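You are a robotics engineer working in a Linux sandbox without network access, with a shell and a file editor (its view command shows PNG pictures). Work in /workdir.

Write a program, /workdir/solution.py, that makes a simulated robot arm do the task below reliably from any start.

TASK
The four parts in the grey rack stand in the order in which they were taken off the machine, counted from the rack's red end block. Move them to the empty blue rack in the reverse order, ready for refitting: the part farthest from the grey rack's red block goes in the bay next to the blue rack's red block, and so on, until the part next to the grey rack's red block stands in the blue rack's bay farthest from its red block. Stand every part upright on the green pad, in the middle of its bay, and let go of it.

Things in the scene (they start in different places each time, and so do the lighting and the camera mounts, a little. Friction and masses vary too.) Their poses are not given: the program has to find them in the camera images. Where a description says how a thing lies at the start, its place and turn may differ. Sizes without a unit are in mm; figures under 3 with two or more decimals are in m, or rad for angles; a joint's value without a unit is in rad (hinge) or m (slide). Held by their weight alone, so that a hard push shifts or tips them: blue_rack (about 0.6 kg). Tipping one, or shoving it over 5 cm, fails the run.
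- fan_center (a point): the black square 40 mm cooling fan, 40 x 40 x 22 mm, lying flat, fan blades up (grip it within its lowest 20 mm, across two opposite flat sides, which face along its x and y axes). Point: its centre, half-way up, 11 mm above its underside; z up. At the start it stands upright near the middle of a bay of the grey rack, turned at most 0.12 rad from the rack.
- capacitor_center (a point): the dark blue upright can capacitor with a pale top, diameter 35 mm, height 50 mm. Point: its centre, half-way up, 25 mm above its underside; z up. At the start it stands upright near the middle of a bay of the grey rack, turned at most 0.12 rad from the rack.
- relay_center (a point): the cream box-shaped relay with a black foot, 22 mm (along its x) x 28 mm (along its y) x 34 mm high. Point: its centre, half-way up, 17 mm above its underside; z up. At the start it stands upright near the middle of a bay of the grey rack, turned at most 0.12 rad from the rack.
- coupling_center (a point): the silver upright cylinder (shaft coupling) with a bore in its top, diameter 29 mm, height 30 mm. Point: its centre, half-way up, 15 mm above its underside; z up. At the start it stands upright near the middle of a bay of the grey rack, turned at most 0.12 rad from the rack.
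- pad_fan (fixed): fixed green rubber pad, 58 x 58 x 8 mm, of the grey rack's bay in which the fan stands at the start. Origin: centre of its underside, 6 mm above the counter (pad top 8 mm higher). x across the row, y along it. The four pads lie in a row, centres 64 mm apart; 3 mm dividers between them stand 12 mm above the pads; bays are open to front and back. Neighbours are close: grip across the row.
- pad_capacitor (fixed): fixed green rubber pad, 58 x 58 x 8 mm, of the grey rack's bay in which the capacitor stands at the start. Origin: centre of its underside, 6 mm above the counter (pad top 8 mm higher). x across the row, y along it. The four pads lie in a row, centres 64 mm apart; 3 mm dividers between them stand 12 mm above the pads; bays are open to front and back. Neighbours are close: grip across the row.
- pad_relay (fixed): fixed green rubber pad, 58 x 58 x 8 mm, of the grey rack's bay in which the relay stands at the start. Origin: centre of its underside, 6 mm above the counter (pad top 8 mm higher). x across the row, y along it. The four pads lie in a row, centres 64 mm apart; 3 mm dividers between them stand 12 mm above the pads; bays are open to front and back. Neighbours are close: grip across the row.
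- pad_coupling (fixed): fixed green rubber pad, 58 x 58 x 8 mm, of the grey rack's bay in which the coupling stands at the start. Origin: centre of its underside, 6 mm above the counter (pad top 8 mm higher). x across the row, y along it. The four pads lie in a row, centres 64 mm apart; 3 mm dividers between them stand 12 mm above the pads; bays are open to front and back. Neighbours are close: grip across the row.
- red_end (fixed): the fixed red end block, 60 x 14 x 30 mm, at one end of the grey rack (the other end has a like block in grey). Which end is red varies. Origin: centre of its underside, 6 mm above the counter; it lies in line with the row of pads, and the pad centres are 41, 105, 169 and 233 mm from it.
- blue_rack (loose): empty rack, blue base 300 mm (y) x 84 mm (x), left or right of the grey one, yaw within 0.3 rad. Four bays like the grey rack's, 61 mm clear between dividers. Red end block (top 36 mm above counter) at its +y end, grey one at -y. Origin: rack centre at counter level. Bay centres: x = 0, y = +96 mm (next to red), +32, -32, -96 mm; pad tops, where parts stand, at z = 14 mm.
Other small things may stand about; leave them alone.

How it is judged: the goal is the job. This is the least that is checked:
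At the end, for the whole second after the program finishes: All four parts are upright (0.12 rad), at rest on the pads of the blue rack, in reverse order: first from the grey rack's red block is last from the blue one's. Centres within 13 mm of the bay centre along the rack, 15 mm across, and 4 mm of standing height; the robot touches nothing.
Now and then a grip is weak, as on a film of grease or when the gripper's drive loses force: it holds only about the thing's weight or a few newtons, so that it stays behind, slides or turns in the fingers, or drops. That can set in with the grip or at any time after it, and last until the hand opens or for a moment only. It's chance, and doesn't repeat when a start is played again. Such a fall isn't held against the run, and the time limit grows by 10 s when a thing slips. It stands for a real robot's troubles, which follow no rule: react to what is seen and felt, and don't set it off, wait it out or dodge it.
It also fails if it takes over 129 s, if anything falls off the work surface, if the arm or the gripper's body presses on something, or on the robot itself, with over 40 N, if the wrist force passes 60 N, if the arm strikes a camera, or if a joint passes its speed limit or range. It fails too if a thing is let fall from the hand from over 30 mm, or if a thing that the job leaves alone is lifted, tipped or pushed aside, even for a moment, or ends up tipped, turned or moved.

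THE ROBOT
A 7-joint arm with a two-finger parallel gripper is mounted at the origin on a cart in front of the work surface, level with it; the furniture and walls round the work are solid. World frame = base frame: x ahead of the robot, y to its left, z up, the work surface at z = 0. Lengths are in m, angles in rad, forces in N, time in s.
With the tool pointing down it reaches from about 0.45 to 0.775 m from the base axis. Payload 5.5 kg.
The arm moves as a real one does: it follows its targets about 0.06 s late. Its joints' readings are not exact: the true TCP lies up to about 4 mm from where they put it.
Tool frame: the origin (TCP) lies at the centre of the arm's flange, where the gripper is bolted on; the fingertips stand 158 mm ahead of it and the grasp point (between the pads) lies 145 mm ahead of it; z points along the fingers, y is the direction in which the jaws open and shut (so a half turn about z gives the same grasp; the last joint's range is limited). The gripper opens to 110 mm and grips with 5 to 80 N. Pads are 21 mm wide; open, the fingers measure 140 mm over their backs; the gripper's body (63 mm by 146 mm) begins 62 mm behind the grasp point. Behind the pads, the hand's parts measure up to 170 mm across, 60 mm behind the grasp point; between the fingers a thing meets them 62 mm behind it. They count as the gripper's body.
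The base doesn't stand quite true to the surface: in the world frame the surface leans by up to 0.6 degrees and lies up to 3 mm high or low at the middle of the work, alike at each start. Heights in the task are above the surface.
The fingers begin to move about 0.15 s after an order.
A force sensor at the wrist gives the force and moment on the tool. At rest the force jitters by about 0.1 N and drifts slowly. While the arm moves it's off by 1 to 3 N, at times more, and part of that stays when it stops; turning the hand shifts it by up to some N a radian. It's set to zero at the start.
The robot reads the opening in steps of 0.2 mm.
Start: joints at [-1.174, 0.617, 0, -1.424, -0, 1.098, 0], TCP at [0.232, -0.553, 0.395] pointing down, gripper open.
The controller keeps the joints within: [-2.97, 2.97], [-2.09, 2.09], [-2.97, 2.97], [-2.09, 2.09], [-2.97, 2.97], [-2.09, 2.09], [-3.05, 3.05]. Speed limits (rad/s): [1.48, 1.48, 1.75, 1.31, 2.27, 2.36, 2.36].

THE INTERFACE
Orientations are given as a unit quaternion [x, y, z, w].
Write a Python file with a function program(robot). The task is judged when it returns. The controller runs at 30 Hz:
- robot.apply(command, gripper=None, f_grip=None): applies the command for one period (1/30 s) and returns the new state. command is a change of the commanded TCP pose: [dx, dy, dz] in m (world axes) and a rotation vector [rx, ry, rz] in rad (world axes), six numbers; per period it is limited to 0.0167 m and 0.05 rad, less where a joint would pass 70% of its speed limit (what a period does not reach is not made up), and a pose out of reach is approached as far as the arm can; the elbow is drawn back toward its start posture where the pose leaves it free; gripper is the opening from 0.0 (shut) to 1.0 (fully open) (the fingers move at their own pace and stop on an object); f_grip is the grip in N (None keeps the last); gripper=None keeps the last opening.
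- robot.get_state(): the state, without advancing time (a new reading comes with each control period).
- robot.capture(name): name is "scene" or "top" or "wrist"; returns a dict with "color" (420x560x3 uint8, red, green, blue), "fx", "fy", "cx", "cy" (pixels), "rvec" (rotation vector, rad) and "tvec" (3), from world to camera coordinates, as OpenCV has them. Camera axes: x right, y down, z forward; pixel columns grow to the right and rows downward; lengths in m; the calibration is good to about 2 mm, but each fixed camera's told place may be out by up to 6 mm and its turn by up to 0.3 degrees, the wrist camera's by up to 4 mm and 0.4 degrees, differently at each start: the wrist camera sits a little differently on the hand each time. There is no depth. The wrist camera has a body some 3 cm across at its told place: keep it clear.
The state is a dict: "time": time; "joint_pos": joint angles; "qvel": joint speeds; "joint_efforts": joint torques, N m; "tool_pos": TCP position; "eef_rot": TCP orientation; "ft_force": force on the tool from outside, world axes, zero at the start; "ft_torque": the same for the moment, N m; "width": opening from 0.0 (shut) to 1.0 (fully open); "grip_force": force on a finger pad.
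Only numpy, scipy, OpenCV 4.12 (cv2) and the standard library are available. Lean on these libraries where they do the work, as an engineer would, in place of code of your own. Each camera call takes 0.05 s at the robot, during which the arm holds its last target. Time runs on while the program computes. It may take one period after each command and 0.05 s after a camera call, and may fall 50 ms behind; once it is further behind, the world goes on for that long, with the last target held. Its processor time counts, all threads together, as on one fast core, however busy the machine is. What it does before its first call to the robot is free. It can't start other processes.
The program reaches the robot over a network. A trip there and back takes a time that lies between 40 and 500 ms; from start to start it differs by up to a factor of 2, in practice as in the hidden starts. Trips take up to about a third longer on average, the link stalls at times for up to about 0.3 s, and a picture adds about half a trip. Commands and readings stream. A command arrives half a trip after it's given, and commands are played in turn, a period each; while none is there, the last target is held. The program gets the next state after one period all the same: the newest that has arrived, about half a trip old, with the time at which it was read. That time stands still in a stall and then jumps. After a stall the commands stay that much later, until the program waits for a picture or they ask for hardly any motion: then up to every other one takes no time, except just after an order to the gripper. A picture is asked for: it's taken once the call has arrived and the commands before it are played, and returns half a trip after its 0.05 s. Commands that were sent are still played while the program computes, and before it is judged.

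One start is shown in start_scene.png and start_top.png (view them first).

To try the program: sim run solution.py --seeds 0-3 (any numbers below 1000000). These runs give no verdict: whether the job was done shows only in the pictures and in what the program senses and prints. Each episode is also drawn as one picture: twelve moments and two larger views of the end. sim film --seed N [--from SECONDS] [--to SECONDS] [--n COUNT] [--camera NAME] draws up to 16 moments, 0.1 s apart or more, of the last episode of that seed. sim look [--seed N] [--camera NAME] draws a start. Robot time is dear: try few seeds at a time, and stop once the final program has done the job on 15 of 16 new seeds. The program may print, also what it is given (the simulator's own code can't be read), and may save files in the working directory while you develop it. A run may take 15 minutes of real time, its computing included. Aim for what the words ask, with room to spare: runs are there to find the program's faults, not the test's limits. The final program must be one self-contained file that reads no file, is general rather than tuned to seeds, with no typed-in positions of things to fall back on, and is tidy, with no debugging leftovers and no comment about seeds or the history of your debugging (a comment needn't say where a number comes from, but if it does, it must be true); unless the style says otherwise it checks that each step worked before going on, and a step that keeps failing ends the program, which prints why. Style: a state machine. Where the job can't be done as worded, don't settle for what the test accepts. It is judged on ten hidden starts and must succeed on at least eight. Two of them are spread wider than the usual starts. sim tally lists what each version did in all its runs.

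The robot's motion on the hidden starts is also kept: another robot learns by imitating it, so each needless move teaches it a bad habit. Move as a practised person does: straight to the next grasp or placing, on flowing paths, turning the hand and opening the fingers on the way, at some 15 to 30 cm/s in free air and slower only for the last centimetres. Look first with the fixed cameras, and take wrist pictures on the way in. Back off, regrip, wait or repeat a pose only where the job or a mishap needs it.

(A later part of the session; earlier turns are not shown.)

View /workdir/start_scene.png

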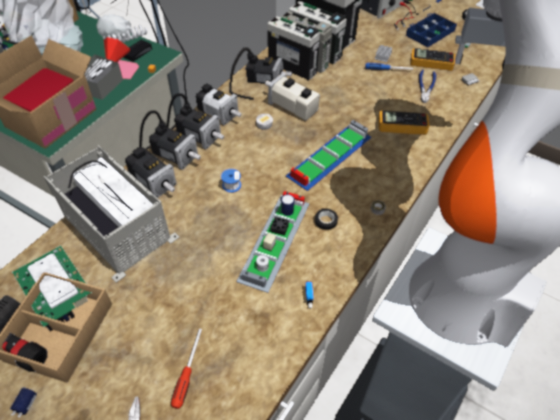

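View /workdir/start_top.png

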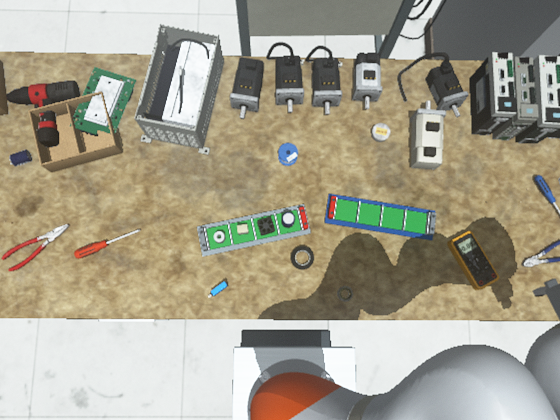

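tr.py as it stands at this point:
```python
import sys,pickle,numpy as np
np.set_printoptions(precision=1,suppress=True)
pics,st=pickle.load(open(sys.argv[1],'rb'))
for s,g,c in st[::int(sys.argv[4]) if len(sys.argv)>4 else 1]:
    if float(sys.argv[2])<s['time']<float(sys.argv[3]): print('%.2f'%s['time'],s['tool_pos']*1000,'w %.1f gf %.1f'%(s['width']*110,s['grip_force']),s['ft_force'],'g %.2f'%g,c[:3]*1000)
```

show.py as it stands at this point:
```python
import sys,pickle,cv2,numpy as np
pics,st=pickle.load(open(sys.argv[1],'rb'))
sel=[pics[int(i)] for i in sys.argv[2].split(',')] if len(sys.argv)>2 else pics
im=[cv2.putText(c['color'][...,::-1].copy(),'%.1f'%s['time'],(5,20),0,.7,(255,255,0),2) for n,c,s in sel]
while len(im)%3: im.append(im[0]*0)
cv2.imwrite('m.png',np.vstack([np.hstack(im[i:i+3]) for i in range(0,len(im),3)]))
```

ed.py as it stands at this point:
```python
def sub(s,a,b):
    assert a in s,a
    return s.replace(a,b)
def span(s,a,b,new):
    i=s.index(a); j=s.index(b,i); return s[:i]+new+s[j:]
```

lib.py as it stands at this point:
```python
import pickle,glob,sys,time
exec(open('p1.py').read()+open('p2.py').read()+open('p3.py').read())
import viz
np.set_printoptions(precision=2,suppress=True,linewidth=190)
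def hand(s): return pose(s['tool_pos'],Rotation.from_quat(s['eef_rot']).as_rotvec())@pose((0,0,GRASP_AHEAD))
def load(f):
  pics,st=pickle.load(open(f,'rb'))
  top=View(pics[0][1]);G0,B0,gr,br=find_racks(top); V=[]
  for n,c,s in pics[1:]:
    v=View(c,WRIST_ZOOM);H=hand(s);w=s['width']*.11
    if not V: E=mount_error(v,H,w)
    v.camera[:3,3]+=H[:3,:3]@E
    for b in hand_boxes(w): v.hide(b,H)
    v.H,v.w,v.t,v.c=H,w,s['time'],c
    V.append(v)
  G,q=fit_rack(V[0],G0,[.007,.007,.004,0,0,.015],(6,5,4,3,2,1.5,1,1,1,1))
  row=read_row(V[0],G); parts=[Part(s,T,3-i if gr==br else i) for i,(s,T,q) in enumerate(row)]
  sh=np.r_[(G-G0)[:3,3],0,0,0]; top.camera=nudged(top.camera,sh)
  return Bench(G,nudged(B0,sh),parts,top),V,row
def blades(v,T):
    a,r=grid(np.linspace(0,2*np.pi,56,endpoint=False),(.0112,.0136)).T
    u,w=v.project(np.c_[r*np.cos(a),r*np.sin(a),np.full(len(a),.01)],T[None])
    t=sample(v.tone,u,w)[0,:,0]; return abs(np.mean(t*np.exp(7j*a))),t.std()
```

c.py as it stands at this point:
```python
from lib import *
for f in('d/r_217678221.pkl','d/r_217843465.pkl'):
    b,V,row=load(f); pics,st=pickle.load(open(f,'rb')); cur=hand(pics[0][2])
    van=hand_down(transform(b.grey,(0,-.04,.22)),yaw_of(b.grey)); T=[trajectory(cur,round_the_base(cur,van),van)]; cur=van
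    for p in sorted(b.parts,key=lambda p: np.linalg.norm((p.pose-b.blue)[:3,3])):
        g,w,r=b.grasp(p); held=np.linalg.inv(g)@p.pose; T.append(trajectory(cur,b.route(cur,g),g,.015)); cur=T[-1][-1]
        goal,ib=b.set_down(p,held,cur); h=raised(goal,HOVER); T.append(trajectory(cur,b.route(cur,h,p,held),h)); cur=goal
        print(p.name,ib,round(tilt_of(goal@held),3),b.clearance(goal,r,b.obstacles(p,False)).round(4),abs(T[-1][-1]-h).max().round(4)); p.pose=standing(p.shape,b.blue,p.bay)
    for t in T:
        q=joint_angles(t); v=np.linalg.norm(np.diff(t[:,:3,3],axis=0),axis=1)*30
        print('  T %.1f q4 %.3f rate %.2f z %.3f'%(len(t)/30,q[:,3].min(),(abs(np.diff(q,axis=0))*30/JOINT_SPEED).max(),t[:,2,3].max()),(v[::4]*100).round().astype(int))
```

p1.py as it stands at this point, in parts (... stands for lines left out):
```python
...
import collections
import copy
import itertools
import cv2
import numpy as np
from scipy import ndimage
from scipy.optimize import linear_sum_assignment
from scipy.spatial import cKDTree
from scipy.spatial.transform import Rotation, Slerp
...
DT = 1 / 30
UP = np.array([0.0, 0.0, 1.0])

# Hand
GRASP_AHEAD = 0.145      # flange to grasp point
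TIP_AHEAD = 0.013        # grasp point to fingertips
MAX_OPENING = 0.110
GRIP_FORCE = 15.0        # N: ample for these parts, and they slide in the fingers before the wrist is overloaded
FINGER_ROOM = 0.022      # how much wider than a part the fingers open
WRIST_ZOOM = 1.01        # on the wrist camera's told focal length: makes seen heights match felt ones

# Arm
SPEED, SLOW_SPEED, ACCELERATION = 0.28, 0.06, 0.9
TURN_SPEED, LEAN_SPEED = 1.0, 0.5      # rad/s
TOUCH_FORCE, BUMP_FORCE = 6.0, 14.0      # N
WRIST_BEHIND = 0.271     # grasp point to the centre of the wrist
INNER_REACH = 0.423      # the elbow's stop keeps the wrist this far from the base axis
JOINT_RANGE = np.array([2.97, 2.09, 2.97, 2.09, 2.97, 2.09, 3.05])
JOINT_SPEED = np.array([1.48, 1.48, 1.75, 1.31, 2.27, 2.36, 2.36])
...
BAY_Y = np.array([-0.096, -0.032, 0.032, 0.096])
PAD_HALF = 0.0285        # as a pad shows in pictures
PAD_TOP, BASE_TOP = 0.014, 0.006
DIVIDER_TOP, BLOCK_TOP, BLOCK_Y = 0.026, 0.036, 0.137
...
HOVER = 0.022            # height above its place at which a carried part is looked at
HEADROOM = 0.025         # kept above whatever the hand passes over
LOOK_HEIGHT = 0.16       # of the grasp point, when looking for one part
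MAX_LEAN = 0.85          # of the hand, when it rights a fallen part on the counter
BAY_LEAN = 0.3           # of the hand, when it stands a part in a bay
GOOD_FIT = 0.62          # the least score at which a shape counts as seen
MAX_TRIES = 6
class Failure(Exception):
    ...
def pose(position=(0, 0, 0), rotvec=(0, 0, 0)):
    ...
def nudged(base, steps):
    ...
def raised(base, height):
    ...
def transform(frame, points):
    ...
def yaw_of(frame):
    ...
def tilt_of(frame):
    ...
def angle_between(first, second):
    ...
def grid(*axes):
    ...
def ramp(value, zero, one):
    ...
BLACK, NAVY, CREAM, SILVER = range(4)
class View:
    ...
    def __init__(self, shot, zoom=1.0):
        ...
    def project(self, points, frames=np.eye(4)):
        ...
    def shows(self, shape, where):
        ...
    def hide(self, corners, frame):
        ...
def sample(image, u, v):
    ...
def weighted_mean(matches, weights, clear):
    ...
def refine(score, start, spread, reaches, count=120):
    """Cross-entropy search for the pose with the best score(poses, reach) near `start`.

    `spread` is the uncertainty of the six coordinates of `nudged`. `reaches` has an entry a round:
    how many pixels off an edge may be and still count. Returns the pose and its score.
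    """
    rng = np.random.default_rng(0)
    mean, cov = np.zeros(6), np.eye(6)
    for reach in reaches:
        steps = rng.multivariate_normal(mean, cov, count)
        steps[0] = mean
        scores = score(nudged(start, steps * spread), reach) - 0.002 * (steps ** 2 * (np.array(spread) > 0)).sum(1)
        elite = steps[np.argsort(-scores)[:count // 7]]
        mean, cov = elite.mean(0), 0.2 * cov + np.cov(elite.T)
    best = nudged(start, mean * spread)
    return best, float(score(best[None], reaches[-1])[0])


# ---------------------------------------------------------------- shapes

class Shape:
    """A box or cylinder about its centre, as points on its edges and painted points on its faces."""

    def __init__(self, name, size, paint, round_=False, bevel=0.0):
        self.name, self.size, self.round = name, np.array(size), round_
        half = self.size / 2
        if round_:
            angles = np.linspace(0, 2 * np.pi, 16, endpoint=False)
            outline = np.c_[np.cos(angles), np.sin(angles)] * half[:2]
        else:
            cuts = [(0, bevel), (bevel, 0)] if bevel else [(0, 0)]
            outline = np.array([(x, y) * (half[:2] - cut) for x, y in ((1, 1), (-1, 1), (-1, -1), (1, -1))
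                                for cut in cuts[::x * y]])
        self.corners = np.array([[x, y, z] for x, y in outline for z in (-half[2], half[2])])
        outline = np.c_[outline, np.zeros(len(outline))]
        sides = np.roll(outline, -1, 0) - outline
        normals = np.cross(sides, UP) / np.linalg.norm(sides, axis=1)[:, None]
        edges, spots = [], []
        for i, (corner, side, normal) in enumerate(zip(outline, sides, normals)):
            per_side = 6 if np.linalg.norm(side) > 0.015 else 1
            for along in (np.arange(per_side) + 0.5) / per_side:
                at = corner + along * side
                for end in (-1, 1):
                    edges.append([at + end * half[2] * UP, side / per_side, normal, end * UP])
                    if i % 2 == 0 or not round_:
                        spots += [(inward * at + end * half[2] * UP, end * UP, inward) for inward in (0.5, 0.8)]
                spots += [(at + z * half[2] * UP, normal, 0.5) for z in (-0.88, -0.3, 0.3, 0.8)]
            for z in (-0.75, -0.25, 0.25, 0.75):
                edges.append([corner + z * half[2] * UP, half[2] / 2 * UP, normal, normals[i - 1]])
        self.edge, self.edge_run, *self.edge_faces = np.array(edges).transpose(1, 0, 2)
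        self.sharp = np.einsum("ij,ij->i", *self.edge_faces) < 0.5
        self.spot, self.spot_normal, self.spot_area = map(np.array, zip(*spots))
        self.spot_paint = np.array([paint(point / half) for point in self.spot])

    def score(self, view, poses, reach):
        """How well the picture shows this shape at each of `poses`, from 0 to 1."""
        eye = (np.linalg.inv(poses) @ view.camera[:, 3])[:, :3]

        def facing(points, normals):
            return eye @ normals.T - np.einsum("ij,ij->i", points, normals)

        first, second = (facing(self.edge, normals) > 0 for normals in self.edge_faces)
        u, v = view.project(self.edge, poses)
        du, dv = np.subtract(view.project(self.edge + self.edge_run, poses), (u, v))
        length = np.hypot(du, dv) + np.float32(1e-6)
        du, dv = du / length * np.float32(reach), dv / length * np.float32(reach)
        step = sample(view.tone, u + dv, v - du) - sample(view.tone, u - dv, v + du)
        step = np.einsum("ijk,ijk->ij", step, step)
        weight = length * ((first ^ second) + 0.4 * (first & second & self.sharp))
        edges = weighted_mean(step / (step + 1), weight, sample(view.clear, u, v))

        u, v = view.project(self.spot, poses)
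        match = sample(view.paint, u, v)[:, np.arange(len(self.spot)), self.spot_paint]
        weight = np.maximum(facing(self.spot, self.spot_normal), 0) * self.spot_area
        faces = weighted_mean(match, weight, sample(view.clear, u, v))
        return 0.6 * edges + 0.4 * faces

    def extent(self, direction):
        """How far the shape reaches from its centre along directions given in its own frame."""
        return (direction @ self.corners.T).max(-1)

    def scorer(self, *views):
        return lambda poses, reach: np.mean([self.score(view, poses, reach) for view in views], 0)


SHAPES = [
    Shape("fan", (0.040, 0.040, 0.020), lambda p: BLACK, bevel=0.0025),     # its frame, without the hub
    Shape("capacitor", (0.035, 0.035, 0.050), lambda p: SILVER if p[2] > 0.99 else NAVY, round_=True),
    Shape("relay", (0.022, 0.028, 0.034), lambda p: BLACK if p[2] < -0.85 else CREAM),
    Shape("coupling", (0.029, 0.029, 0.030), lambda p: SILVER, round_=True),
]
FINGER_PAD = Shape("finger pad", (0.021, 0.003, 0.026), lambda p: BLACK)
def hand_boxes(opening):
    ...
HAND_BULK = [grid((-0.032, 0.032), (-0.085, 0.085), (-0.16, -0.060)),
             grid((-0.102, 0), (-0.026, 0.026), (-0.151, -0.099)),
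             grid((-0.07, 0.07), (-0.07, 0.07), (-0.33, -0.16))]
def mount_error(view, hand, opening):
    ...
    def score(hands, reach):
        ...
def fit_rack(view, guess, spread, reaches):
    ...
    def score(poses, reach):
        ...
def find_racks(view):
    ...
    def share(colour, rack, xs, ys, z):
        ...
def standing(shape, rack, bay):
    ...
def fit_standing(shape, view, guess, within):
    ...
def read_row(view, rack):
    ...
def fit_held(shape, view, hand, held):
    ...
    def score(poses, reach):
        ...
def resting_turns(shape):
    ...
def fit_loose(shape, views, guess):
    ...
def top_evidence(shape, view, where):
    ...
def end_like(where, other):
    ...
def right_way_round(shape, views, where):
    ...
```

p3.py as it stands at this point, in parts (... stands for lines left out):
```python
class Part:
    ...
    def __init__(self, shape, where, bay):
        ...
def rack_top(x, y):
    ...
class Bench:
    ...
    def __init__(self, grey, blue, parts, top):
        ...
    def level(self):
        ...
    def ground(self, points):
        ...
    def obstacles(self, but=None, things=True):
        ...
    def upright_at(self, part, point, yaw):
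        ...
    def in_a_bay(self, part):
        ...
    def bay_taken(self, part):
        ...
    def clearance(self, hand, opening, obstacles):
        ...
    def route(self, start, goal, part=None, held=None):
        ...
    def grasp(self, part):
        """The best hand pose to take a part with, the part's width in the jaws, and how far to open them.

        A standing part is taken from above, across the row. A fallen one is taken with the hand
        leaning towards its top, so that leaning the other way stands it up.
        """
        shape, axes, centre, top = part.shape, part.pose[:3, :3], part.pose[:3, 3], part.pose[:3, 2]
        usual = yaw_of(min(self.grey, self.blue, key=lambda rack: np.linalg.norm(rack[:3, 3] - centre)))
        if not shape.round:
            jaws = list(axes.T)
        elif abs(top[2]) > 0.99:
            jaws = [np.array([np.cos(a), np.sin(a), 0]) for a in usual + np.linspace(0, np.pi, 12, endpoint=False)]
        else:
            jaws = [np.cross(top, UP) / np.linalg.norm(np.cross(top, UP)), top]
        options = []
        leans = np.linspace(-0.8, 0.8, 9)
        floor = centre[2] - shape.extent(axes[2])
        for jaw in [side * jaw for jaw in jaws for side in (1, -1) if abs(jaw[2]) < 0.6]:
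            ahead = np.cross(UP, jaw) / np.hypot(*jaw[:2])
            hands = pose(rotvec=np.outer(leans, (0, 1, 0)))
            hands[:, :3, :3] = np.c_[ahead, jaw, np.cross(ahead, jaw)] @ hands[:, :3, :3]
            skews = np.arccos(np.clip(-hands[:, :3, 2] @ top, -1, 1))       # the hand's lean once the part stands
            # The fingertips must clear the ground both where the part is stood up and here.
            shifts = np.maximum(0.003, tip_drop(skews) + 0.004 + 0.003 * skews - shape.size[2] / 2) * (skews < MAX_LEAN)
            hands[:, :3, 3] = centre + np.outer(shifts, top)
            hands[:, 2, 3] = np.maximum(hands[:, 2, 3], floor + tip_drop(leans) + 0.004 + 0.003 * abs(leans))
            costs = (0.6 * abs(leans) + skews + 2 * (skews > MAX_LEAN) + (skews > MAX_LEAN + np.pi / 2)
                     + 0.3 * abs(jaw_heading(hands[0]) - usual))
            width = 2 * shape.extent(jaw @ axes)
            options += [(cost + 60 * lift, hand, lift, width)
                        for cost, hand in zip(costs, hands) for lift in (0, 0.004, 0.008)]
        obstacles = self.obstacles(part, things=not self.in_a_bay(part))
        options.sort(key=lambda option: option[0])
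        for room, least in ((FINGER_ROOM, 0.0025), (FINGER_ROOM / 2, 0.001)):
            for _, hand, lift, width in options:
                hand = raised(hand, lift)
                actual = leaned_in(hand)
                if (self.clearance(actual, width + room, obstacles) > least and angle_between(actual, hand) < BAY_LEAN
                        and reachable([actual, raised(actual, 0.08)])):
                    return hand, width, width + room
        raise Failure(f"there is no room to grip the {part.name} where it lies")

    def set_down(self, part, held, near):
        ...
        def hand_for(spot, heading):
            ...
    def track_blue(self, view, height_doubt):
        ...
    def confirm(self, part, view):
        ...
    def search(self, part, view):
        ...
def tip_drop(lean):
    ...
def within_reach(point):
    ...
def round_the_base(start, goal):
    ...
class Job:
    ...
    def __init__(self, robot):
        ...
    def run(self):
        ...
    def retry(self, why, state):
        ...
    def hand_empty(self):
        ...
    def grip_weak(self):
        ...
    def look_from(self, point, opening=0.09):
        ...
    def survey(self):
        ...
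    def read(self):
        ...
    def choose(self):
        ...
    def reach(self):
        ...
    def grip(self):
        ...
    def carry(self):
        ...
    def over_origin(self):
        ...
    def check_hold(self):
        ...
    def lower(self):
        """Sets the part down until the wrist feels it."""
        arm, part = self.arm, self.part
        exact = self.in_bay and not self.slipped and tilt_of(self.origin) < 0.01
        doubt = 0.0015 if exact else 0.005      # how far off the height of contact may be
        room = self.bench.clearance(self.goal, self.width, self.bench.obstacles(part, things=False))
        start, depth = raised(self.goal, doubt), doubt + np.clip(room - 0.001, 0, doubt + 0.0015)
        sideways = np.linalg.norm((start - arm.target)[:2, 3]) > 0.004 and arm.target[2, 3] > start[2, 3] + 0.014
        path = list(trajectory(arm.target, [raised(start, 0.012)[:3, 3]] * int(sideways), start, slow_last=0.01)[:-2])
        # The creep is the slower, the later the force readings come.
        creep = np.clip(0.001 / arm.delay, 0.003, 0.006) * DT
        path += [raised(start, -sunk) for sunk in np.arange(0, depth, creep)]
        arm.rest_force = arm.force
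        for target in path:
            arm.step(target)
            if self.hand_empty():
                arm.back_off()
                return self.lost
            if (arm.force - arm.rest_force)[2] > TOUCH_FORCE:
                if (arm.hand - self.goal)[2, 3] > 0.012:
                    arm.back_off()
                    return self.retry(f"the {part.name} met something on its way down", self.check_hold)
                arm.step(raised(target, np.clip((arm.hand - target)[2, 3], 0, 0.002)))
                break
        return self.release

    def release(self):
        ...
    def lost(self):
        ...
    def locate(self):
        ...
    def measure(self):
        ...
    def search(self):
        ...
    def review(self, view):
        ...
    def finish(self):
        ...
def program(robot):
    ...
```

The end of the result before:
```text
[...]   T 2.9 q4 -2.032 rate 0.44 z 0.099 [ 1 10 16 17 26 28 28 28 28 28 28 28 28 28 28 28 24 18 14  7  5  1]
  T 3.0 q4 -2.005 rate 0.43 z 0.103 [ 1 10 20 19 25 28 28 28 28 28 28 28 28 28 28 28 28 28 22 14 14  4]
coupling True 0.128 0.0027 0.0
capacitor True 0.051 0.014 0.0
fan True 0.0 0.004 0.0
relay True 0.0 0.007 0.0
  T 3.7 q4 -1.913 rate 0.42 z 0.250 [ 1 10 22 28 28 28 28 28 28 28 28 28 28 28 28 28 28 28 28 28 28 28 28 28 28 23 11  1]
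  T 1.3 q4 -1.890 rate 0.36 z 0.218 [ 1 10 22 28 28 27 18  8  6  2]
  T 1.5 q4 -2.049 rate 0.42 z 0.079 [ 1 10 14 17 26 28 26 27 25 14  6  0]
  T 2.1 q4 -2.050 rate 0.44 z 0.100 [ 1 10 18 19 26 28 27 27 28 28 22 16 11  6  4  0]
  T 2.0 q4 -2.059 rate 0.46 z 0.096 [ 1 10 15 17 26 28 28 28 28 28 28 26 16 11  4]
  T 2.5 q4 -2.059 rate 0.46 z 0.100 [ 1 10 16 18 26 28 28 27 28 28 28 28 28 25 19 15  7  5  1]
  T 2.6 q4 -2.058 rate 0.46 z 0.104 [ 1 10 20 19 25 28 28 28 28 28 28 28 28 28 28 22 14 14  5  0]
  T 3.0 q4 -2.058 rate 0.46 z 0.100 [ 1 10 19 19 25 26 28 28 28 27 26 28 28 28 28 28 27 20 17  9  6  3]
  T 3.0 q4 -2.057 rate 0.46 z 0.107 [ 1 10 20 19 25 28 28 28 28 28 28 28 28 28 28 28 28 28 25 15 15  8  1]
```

```bash
cd /workdir; mv d/r_* old/; cat p1.py p2.py p3.py wrap.py > dev.py; sim run dev.py --seeds 125-126;  cat p1.py p2.py p3.py wrap.py drop.py > devdrop.py; sim run devdrop.py --seeds 110;  sim run devdrop.py --seeds 13
```

```text
seed 125: ran (32.42 s, 0.34 s of it while the program computed)
  peaks (forces smoothed over 0.04 s; joint_speed as a share of its limit): {'wrist_N': 29.17, 'joint_speed': 0.49}
  printed:
    from the grey rack's red block: coupling, fan, capacitor, relay
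    9.5 s: the coupling stands in its bay
    16.2 s: the fan stands in its bay
    23.2 s: the capacitor stands in its bay
    29.8 s: the relay stands in its bay
    31.0 s: done
    survey@0.0 read@0.0 choose@3.7 reach@3.7 grip@5.2 carry@5.5 check_hold@7.5 lower@7.7 release@9.0 [dz -1.9 F 1] choose@9.5 reach@9.5 grip@12.0 carry@12.4 check_hold@14.6 lower@14.9 release@15.7 [dz 0.2 F 19] choose@16.2 reach@16.2 grip@18.8 carry@19.2 check_hold@21.3 lower@21.6 release@22.5 [dz 0.6 F 23] choose@23.2 reach@23.2 grip@25.8 carry@26.2 check_hold@28.3 lower@28.5 release@29.4 [dz -0.3 F 13] choose@29.8 finish@29.8 delay 0.11
    [('coupling', [-0.1, -0.8, 0.0]), ('fan', [-0.0, 0.1, 0.0]), ('capacitor', [0.2, -0.6, 0.0]), ('relay', [1.1, -1.2, 0.0])]
    d/r_218136039.pkl
seed 126: ran (33.65 s, 0.16 s of it while the program computed)
  peaks (forces smoothed over 0.04 s; joint_speed as a share of its limit): {'wrist_N': 27.75, 'joint_speed': 0.46}
  printed:
    from the grey rack's red block: relay, fan, capacitor, coupling
    9.3 s: the coupling stands in its bay
    15.4 s: the capacitor stands in its bay
    22.8 s: the fan stands in its bay
    31.1 s: the relay stands in its bay
    32.2 s: done
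    survey@0.0 read@0.0 choose@4.0 reach@4.0 grip@5.4 carry@5.8 check_hold@7.3 lower@7.7 release@8.8 [dz -0.3 F 14] choose@9.3 reach@9.3 grip@11.4 carry@11.8 check_hold@13.9 lower@14.1 release@15.0 [dz 0.2 F 15] choose@15.4 reach@15.4 grip@17.9 carry@18.3 check_hold@20.9 lower@21.1 release@22.2 [dz -0.7 F 23] choose@22.8 reach@22.8 grip@25.8 carry@26.2 check_hold@29.2 lower@29.5 release@30.7 [dz -1.6 F 28] choose@31.1 finish@31.1 delay 0.11
    [('coupling', [1.2, -0.4, 0.0]), ('capacitor', [0.8, 0.0, 0.0]), ('fan', [0.5, -0.9, -0.0]), ('relay', [0.2, -1.2, 0.0])]
    d/r_218140695.pkl
seed 125 drawn, picture: /workdir/pics/film_65_125.png
seed 126 drawn, picture: /workdir/pics/film_65_126.png
2 run
seed 110: ran (89.85 s, 1.98 s of it while the program computed)
  peaks (forces smoothed over 0.04 s; joint_speed as a share of its limit): {'wrist_N': 31.68, 'joint_speed': 0.52}
  printed:
    from the grey rack's red block: fan, coupling, relay, capacitor
    5.8 s: the fan slipped out of the fingers
    12.8 s: the fan stands in its bay
    16.9 s: the coupling slipped out of the fingers
    25.6 s: the coupling has moved in the fingers
    27.3 s: the coupling is not yet standing in its bay
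    46.3 s: the coupling stands in its bay
    50.5 s: the relay slipped out of the fingers
    51.6 s: the relay is not where it was expected
    61.3 s: the relay stands in its bay
    66.1 s: the capacitor slipped out of the fingers
    87.2 s: the capacitor stands in its bay
    88.4 s: done
    survey@0.0 read@0.0 choose@2.6 reach@2.6 grip@4.2 carry@4.5 lost@5.8 locate@5.8 choose@6.9 [fan [500.  42.   5.] tilt 0.00 axis [0. 0. 1.]] reach@6.9 grip@9.3 carry@9.7 check_hold@10.8 lower@11.0 release@12.2 [dz -1.3 F -0] choose@12.8 reach@12.8 grip@14.9 carry@15.3 lost@16.9 locate@16.9 measure@18.1 choose@19.2 [coupling [437.  75.  11.] tilt 1.56 axis [-0.99  0.1   0.01]] reach@19.2 grip@22.3 carry@22.6 check_hold@25.3 lower@25.6 release@26.8 [dz 2.8 F 10] choose@27.3 [coupling [535.  15.  10.] tilt 1.57 axis [ 0.  1. -0.]] locate@27.3 measure@28.9 choose@30.1 [coupling [536.  16.  10.] tilt 1.57 axis [0. 1. 0.]] reach@30.1 grip@33.1 carry@33.6 check_hold@37.8 lower@38.2 release@39.2 [dz 3.4 F 11] choose@39.7 [coupling [535.   8.  10.] tilt 0.00 axis [0. 0. 1.]] reach@39.7 grip@42.5 carry@42.9 check_hold@44.3 lower@44.6 release@45.8 [dz -1.5 F 17] choose@46.3 reach@46.3 grip@48.6 carry@49.0 lost@50.5 locate@50.5 search@51.6 locate@52.8 choose@54.5 [relay [578. -62.   8.] tilt 0.01 axis [-0.01 -0.    1.  ]] reach@54.5 grip@55.9 carry@56.3 check_hold@58.3 lower@58.6 release@60.8 [dz -4.3 F 15] choose@61.3 reach@61.3 grip@64.0 carry@64.5 lost@66.1 locate@66.1 measure@67.5 choose@69.4 [capacitor [539.   3.  13.] tilt 1.56 axis [0.65 0.76 0.01]] reach@69.4 grip@73.5 carry@73.8 check_hold@78.4 lower@78.8 release@79.7 [dz 3.6 F 10] choose@80.4 [capacitor [535.   7.  20.] tilt 0.00 axis [0. 0. 1.]] reach@80.4 grip@83.1 carry@83.4 check_hold@85.4 lower@85.7 release@86.7 [dz -0.6 F 15] choose@87.2 finish@87.2 delay 0.13
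    [('fan', [0.7, -0.5, 0.0]), ('coupling', [0.4, -1.2, 0.0]), ('relay', [0.0, -3.6, 0.0]), ('capacitor', [0.1, -1.2, 0.0])]
    d/r_218249669.pkl
seed 110 drawn, picture: /workdir/pics/film_66_110.png
1 run
seed 13: ran (90.02 s, 1.26 s of it while the program computed)
  peaks (forces smoothed over 0.04 s; joint_speed as a share of its limit): {'wrist_N': 28.47, 'joint_speed': 0.52}
  printed:
    from the grey rack's red block: fan, capacitor, coupling, relay
    5.9 s: the fan slipped out of the fingers
    11.3 s: the fan is not yet standing in its bay
    15.7 s: the fan stands in its bay
    20.0 s: the capacitor has moved in the fingers
    20.0 s: the capacitor has not got to its place yet
    23.9 s: the capacitor is not yet standing in its bay
    40.1 s: the capacitor has moved in the fingers
    40.1 s: the grip on the capacitor went weak
    46.1 s: the capacitor stands in its bay
    50.0 s: the coupling slipped out of the fingers
    58.1 s: the coupling stands in its bay
    62.3 s: the relay slipped out of the fingers
    76.7 s: the relay is not yet standing in its bay
    87.5 s: the relay stands in its bay
    88.6 s: done
    survey@0.0 read@0.0 choose@2.4 reach@2.4 grip@4.0 carry@4.3 lost@5.9 locate@5.9 choose@7.1 [fan [516. 100.  19.] tilt 0.00 axis [0. 0. 1.]] reach@7.1 grip@8.2 carry@8.5 check_hold@8.8 lower@9.1 release@10.2 [dz -2.1 F 3] choose@11.3 [fan [501.  96.  21.] tilt 0.00 axis [0. 0. 1.]] reach@11.3 grip@12.4 carry@12.8 check_hold@13.8 lower@14.1 release@15.2 [dz -0.9 F 27] choose@15.7 reach@15.7 grip@17.6 carry@17.9 check_hold@19.7 carry@20.0 check_hold@21.4 lower@21.8 release@23.3 [dz 1.2 F 12] choose@23.9 [capacitor [415. 180.  15.] tilt 1.57 axis [ 0.  1. -0.]] locate@23.9 measure@25.3 choose@26.4 [capacitor [416. 181.  14.] tilt 1.50 axis [-0.    1.    0.07]] reach@26.4 grip@29.4 carry@29.8 check_hold@34.2 lower@34.4 release@35.4 [dz 2.7 F 12] choose@35.9 [capacitor [416. 184.  23.] tilt 0.00 axis [0. 0. 1.]] reach@35.9 grip@39.1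 carry@39.6 check_hold@39.8 lower@40.1 release@41.1 [dz 1.9 F 18] choose@41.6 [capacitor [414. 181.  22.] tilt 0.00 axis [0. 0. 1.]] reach@41.6 grip@42.9 carry@43.2 check_hold@44.4 lower@44.6 release@45.6 [dz -0.9 F 22] choose@46.1 reach@46.1 grip@48.5 carry@48.9 lost@50.0 locate@50.0 measure@51.1 choose@52.1 [coupling [ 539. -144.   11.] tilt 0.01 axis [ 0.   -0.01  1.  ]] reach@52.1 grip@53.4 carry@53.7 check_hold@56.0 lower@56.2 release@57.6 [dz 0.4 F 16] choose@58.1 reach@58.1 grip@60.9 carry@61.4 lost@62.3 locate@62.3 measure@63.5 choose@64.8 [relay [ 540. -269.    4.] tilt 1.53 axis [0.76 0.65 0.04]] reach@64.8 grip@69.2 carry@69.5 check_hold@74.6 lower@74.8 release@76.3 [dz 0.9 F 10] choose@76.7 [relay [ 550. -285.   12.] tilt 0.00 axis [0. 0. 1.]] locate@76.7 measure@79.1 choose@80.4 [relay [ 550. -286.    9.] tilt 0.03 axis [-0.02 -0.03  1.  ]] reach@80.4 grip@81.7 carry@82.0 check_hold@85.0 lower@85.2 release@87.0 [dz -2.0 F 12] choose@87.5 finish@87.5 delay 0.10
    [('fan', [0.5, -0.9, -0.0]), ('capacitor', [-0.0, -0.4, -0.0]), ('coupling', [0.2, -0.2, -0.0]), ('relay', [0.1, -1.9, -0.0])]
    d/r_218371773.pkl
seed 13 drawn, picture: /workdir/pics/film_67_13.png
1 run
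```

```bash
cd /workdir; python3 tr.py d/r_218371773.pkl 8.0 11.4 3 | cut -c1-90; python3 - <<'E'
import pickle
for f in('d/r_218371773.pkl','d/r_218249669.pkl'):
    p,s=pickle.load(open(f,'rb')); print([(i,round(x[2]['time'],1)) for i,x in enumerate(p)])
E
python3 show.py d/r_218371773.pkl 2,3,4,5,7,8,26,27,28; cp m.png m0.png
```

View /workdir/m0.png

```text
8.01 [515.6  99.6 182.3] w 62.0 gf 0.0 [ 0.8  0.4 -0.5] g 0.56 [ 0.  -0.  -1.7]
8.11 [515.7  99.6 176.3] w 62.0 gf 0.0 [ 0.1  0.6 -0.2] g 0.56 [ 0.   0.  -0.6]
8.22 [515.6  99.6 172. ] w 62.0 gf 0.0 [ 0.4  0.6 -0.9] g 0.00 [0. 0. 0.]
8.31 [515.6  99.6 171. ] w 62.0 gf 0.0 [ 0.7  0.8 -0.1] g 0.00 [0. 0. 0.]
8.41 [515.7  99.6 171. ] w 62.0 gf 0.0 [0.8 0.8 0. ] g 0.00 [0. 0. 0.]
8.50 [515.7  99.6 171. ] w 43.8 gf 13.5 [-0.2  0.5  0. ] g 0.00 [0. 0. 0.]
8.62 [515.7  99.6 171. ] w 43.8 gf 13.4 [ 0.8  0.6 -0.4] g 0.00 [0.  0.  0.9]
8.72 [515.6  99.6 171.9] w 39.8 gf 7.7 [ 0.6  0.3 -1.2] g 0.00 [0.  0.  3.4]
8.80 [515.6  99.6 175.9] w 39.8 gf 6.2 [-0.8  0.9 -2.9] g 0.00 [0. 0. 2.]
9.08 [515.7  99.6 189.5] w 39.8 gf 6.2 [ 0.4  0.7 -0.4] g 0.00 [-0.1 -0.1 -0. ]
9.18 [515.6  99.5 189.4] w 39.8 gf 6.2 [ 0.8  1.  -0.4] g 0.00 [-1.  -0.9 -0.6]
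9.28 [514.2  98.4 188.7] w 39.8 gf 6.2 [ 0.2  0.5 -0.2] g 0.00 [-1.  -0.9 -1.9]
9.38 [511.2  95.5 185.5] w 39.8 gf 6.2 [-1.4  0.5  0.5] g 0.00 [-0.2 -0.2 -1.8]
9.48 [509.2  93.7 179.8] w 39.8 gf 6.2 [-0.3  0.  -0.9] g 0.00 [ 0.  -0.  -0.7]
9.58 [508.7  93.5 175.5] w 39.8 gf 6.2 [ 0.   0.9 -0.8] g 0.00 [ 0.   0.  -0.2]
9.68 [508.8  93.4 174.1] w 39.8 gf 6.2 [ 0.8  0.6 -0. ] g 0.00 [ 0.   0.  -0.2]
9.78 [508.8  93.4 173.5] w 39.8 gf 6.2 [0.7 0.6 0.1] g 0.00 [ 0.   0.  -0.2]
9.88 [508.8  93.4 173. ] w 39.8 gf 6.2 [ 0.8  0.8 -0.1] g 0.00 [ 0.   0.  -0.2]
9.98 [508.8  93.4 172.4] w 39.8 gf 6.2 [ 0.7  0.6 -0.2] g 0.00 [ 0.   0.  -0.2]
10.08 [508.8  93.4 171.8] w 39.8 gf 6.2 [ 0.6  0.5 -0.3] g 0.00 [ 0.   0.  -0.2]
10.19 [508.8  93.4 171.1] w 39.8 gf 6.2 [0.3 0.9 0.7] g 0.00 [ 0.   0.  -0.2]
10.28 [508.8  93.5 170.7] w 39.8 gf 10.8 [-0.6  0.3 13.3] g 0.56 [0. 0. 0.]
10.38 [509.1  93.5 170.6] w 39.8 gf 15.2 [-1.  -0.1 30.3] g 0.56 [0. 0. 0.]
10.48 [509.2  93.5 170.6] w 40.1 gf 14.2 [-0.8 -0.1 28.4] g 0.56 [0. 0. 0.]
10.76 [509.6  93.4 170.7] w 61.7 gf 11.6 [ 6.6 -1.3 23.1] g 0.56 [ 0.2 -0.   1.4]
10.86 [509.4  93.4 171. ] w 62.0 gf 0.0 [ 0.1  0.6 -1.5] g 0.56 [ 0.1 -0.   1.6]
10.88 [509.2  93.4 171.6] w 62.0 gf 0.0 [-0.3  0.8 -0.9] g 0.56 [0.  0.  0.4]
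11.06 [509.3  93.4 176.4] w 62.0 gf 0.0 [ 0.2  1.3 -1. ] g 0.56 [0. 0. 0.]
11.38 [509.6  93.4 178.7] w 62.0 gf 0.0 [ 0.5  0.5 -0.1] g 0.56 [0.  0.  0.2]
[(0, 0.1), (1, 2.4), (2, 7.1), (3, 9.1), (4, 10.7), (5, 11.3), (6, 14.1), (7, 15.7), (8, 20.0), (9, 21.8), (10, 23.9), (11, 25.3), (12, 26.4), (13, 34.4), (14, 35.9), (15, 40.1), (16, 41.6), (17, 44.6), (18, 46.1), (19, 51.1), (20, 52.1), (21, 56.2), (22, 58.1), (23, 63.5), (24, 64.8), (25, 74.8), (26, 76.7), (27, 79.1), (28, 80.4), (29, 85.2), (30, 87.5), (31, 88.6)]
[(0, 0.1), (1, 2.6), (2, 6.9), (3, 11.0), (4, 12.8), (5, 18.1), (6, 19.2), (7, 25.6), (8, 27.3), (9, 28.9), (10, 30.1), (11, 38.2), (12, 39.7), (13, 44.6), (14, 46.3), (15, 51.6), (16, 52.8), (17, 54.5), (18, 58.6), (19, 61.3), (20, 67.5), (21, 69.4), (22, 78.8), (23, 80.4), (24, 85.7), (25, 87.2), (26, 88.4)]
```

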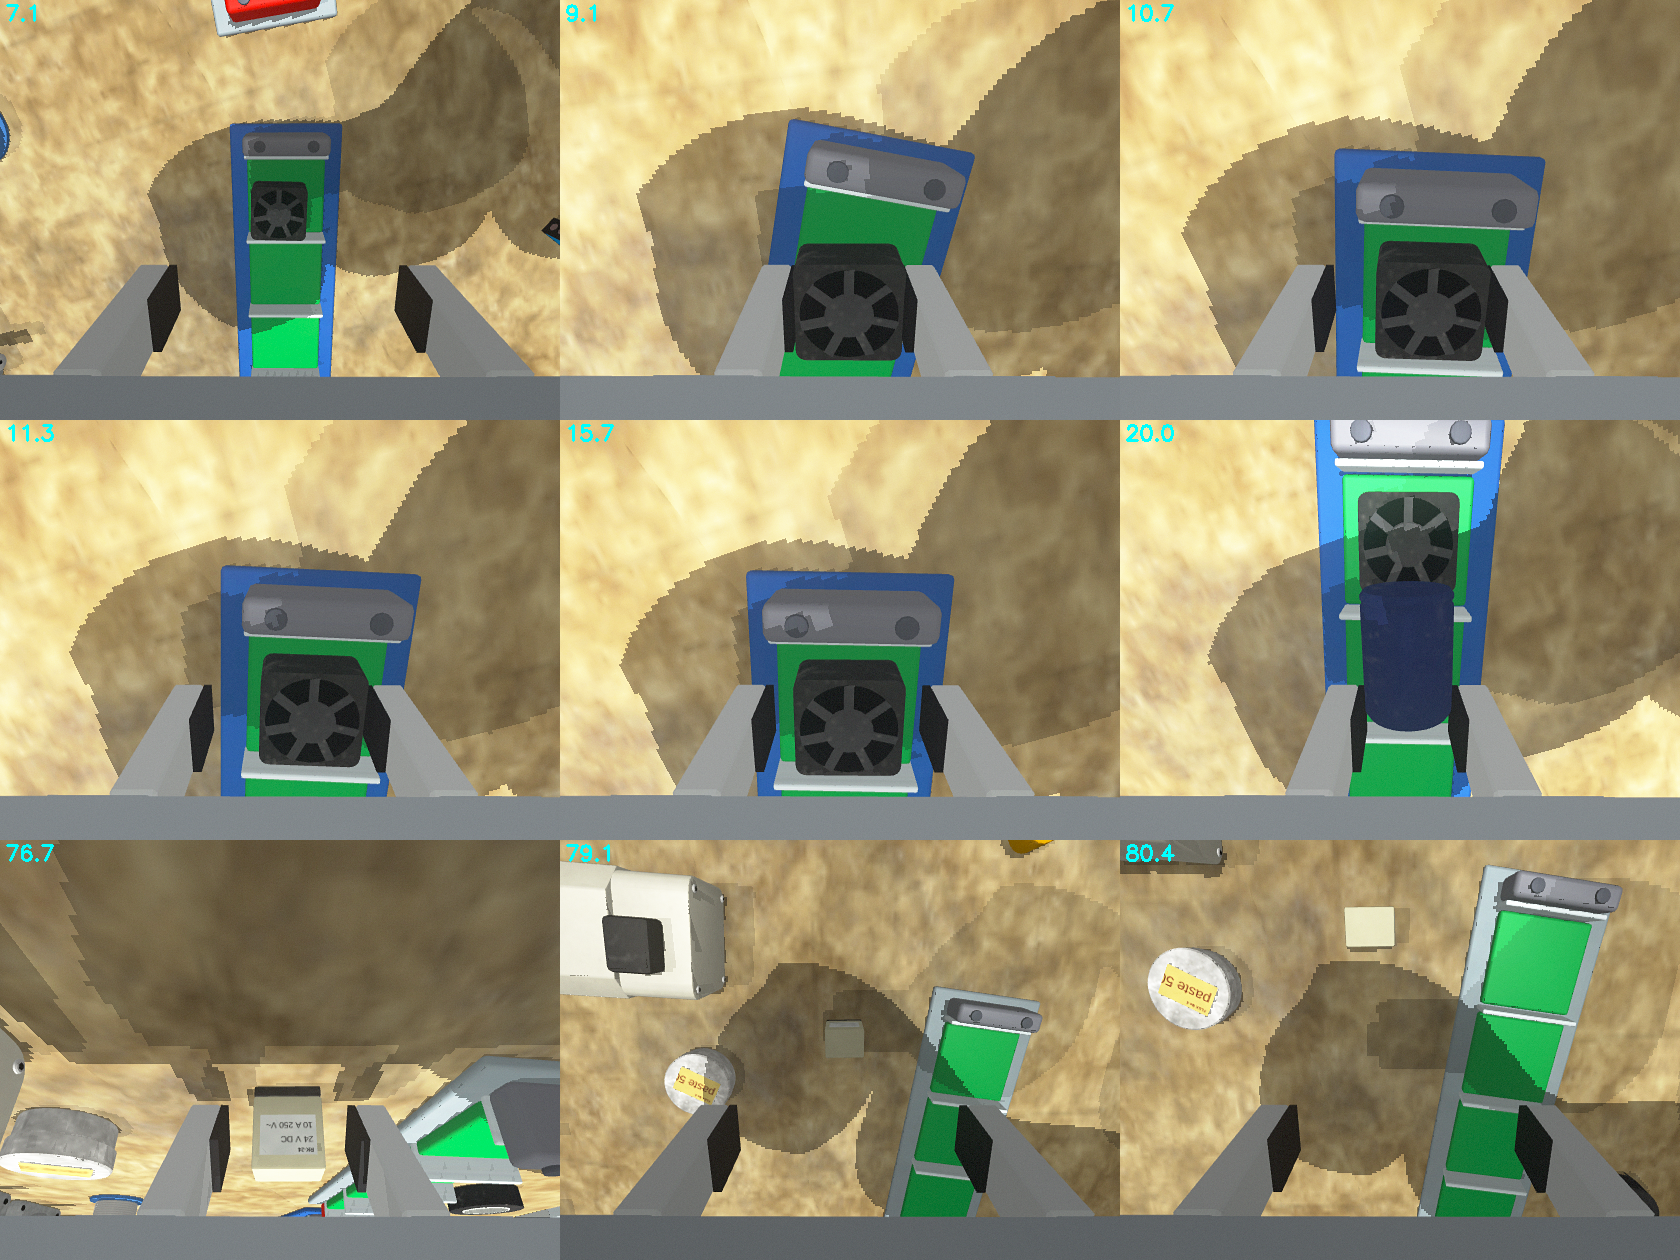

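```bash
cd /workdir; python3 - <<'E'
from ed import *
s=open('p1.py').read()
s=sub(s,"        self.spot, self.spot_normal, self.spot_area = map(np.array, zip(*spots))\n","        spots = [spot for spot in spots if paint(spot[0] / half) is not None]\n        self.spot, self.spot_normal, self.spot_area = map(np.array, zip(*spots))\n")
s=sub(s,"SHAPES = [",'''def relay_paint(point):
    """Cream, with a black foot. The middle of its wide faces, where the label is, is left out."""
    if abs(point[0]) > 0.99 and abs(point[1]) < 0.8 and abs(point[2]) < 0.7:
        return None
    return BLACK if point[2] < -0.85 else CREAM


SHAPES = [''')
s=sub(s,"lambda p: BLACK if p[2] < -0.85 else CREAM)","relay_paint)")
s=sub(s,'''as points on its edges and painted points on its faces."""''','''as points on its edges and painted points on its faces.

    `paint` gives the colour at a point of the surface, in coordinates that run from -1 to 1.
    """''')
s=sub(s,"WRIST_ZOOM =","TIP_ROOM = 0.005         # kept under the fingertips\nWRIST_ZOOM =")
open('p1.py','w').write(s)
s=open('p3.py').read()
s=sub(s,"tip_drop(skews) + 0.004 + 0.003 * skews","tip_drop(skews) + TIP_ROOM + 0.002 * skews")
s=sub(s,"tip_drop(leans) + 0.004 + 0.003 * abs(leans)","tip_drop(leans) + TIP_ROOM + 0.002 * abs(leans)")
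s=sub(s,"np.clip(room - 0.001, 0,","np.clip(room - 0.002, 0,")
open('p3.py','w').write(s)
E
cat > c.py <<'E'
from lib import *
ims=[]
for f,i,n in(('d/r_218371773.pkl',2,'fan'),('d/r_218249669.pkl',15,'relay'),('d/r_218249669.pkl',17,'relay'),('d/r_218371773.pkl',27,'relay'),('d/r_218371773.pkl',23,'relay'),('d/r_218371773.pkl',19,'coupling')):
    b,V,row=load(f); p=[p for p in b.parts if p.name==n][0]; v=V[i-1]; b.track_blue(v,0)
    for o in b.parts:o.sure=False
    t=time.time();fits=b.search(p,v); print(n,round(time.time()-t,2),[(round(q,2),(T[:3,3]*1000).round(),round(tilt_of(T),2),round(yaw_of(T),2)) for T,q in fits],b.blue[2,3],yaw_of(b.blue))
    im=viz.big(v.c,2)
    if fits:
        T=right_way_round(p.shape,[v],fits[0][0]); viz.shape(im,v,p.shape,T)
        U=b.upright_at(p,T[:3,3],yaw_of(T)); U,q=fit_standing(p.shape,v,U,.0025); print('   up',U[:3,3]*1000,yaw_of(U),q); viz.shape(im,v,p.shape,U,(0,255,255))
        u,w=[int(2*x[0]) for x in v.project(np.zeros((1,3)),T)]; im=cv2.resize(im[max(w-90,0):w+90,u-120:u+120],(560,420))
    else: im=cv2.resize(im,(560,420))
    ims.append(im)
cv2.imwrite('m.png',np.vstack([np.hstack(ims[:3]),np.hstack(ims[3:])]))
E
python3 c.py
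```

View /workdir/m.png

```text
fan 0.17 [(0.91, array([517., 102.,  18.]), np.float64(3.09), np.float64(2.82)), (0.91, array([517., 102.,  18.]), np.float64(3.09), np.float64(1.25)), (0.9, array([517., 101.,  18.]), np.float64(0.07), np.float64(2.81)), (0.9, array([517., 101.,  18.]), np.float64(0.07), np.float64(1.24)), (0.64, array([493.,  51.,  40.]), np.float64(1.51), np.float64(2.87))] -0.004956328672466295 -0.2989446314629701
   up [516.77 101.17  19.04] 2.8172091520406273 0.9006758763879095
relay 0.01 [] -0.004781449738198585 0.11934393408739644
relay 0.09 [(0.81, array([578., -62.,   8.]), np.float64(0.03), np.float64(0.97)), (0.8, array([578., -62.,   8.]), np.float64(0.03), np.float64(0.96)), (0.69, array([577., -60.,   1.]), np.float64(1.41), np.float64(-2.19)), (0.66, array([577., -60.,   7.]), np.float64(0.13), np.float64(0.96))] -0.004781449738198585 0.1198013567951578
   up [577.62 -63.45  12.22] 0.9635802946824903 0.7595215027921998
relay 0.2 [(0.66, array([ 549., -287.,   11.]), np.float64(0.04), np.float64(1.59)), (0.66, array([ 549., -286.,   11.]), np.float64(0.04), np.float64(1.6)), (0.63, array([ 549., -286.,   11.]), np.float64(0.07), np.float64(1.59))] -0.004956328672466295 -0.3004957691800134
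   up [ 549.43 -286.81   12.04] 1.5868584151365135 0.6247671102781924
relay 0.14 [(0.73, array([ 541., -269.,    3.]), np.float64(1.52), np.float64(-0.33)), (0.67, array([ 539., -269.,    8.]), np.float64(1.47), np.float64(2.27)), (0.67, array([ 539., -270.,    9.]), np.float64(1.46), np.float64(2.28))] -0.004956328672466295 -0.3004957691800134
   up [ 536.42 -268.49   12.04] -0.4647675482139214 0.3457657156526138
coupling 0.12 [(0.83, array([ 542., -144.,   10.]), np.float64(0.24), np.float64(-0.09)), (0.82, array([ 542., -144.,   11.]), np.float64(2.91), np.float64(0.02)), (0.77, array([500.,  52.,  22.]), np.float64(1.63), np.float64(1.27)), (0.76, array([500.,  51.,  23.]), np.float64(1.63), np.float64(1.27)), (0.76, array([500.,  51.,  24.]), np.float64(1.51), np.float64(-1.88)), (0.74, array([500.,  52.,  22.]), np.float64(1.51), np.float64(-1.87))] -0.004956328672466295 -0.3004957691800134
   up [ 539.07 -144.32   10.04] -0.08775894050092489 0.8304284217215272
```

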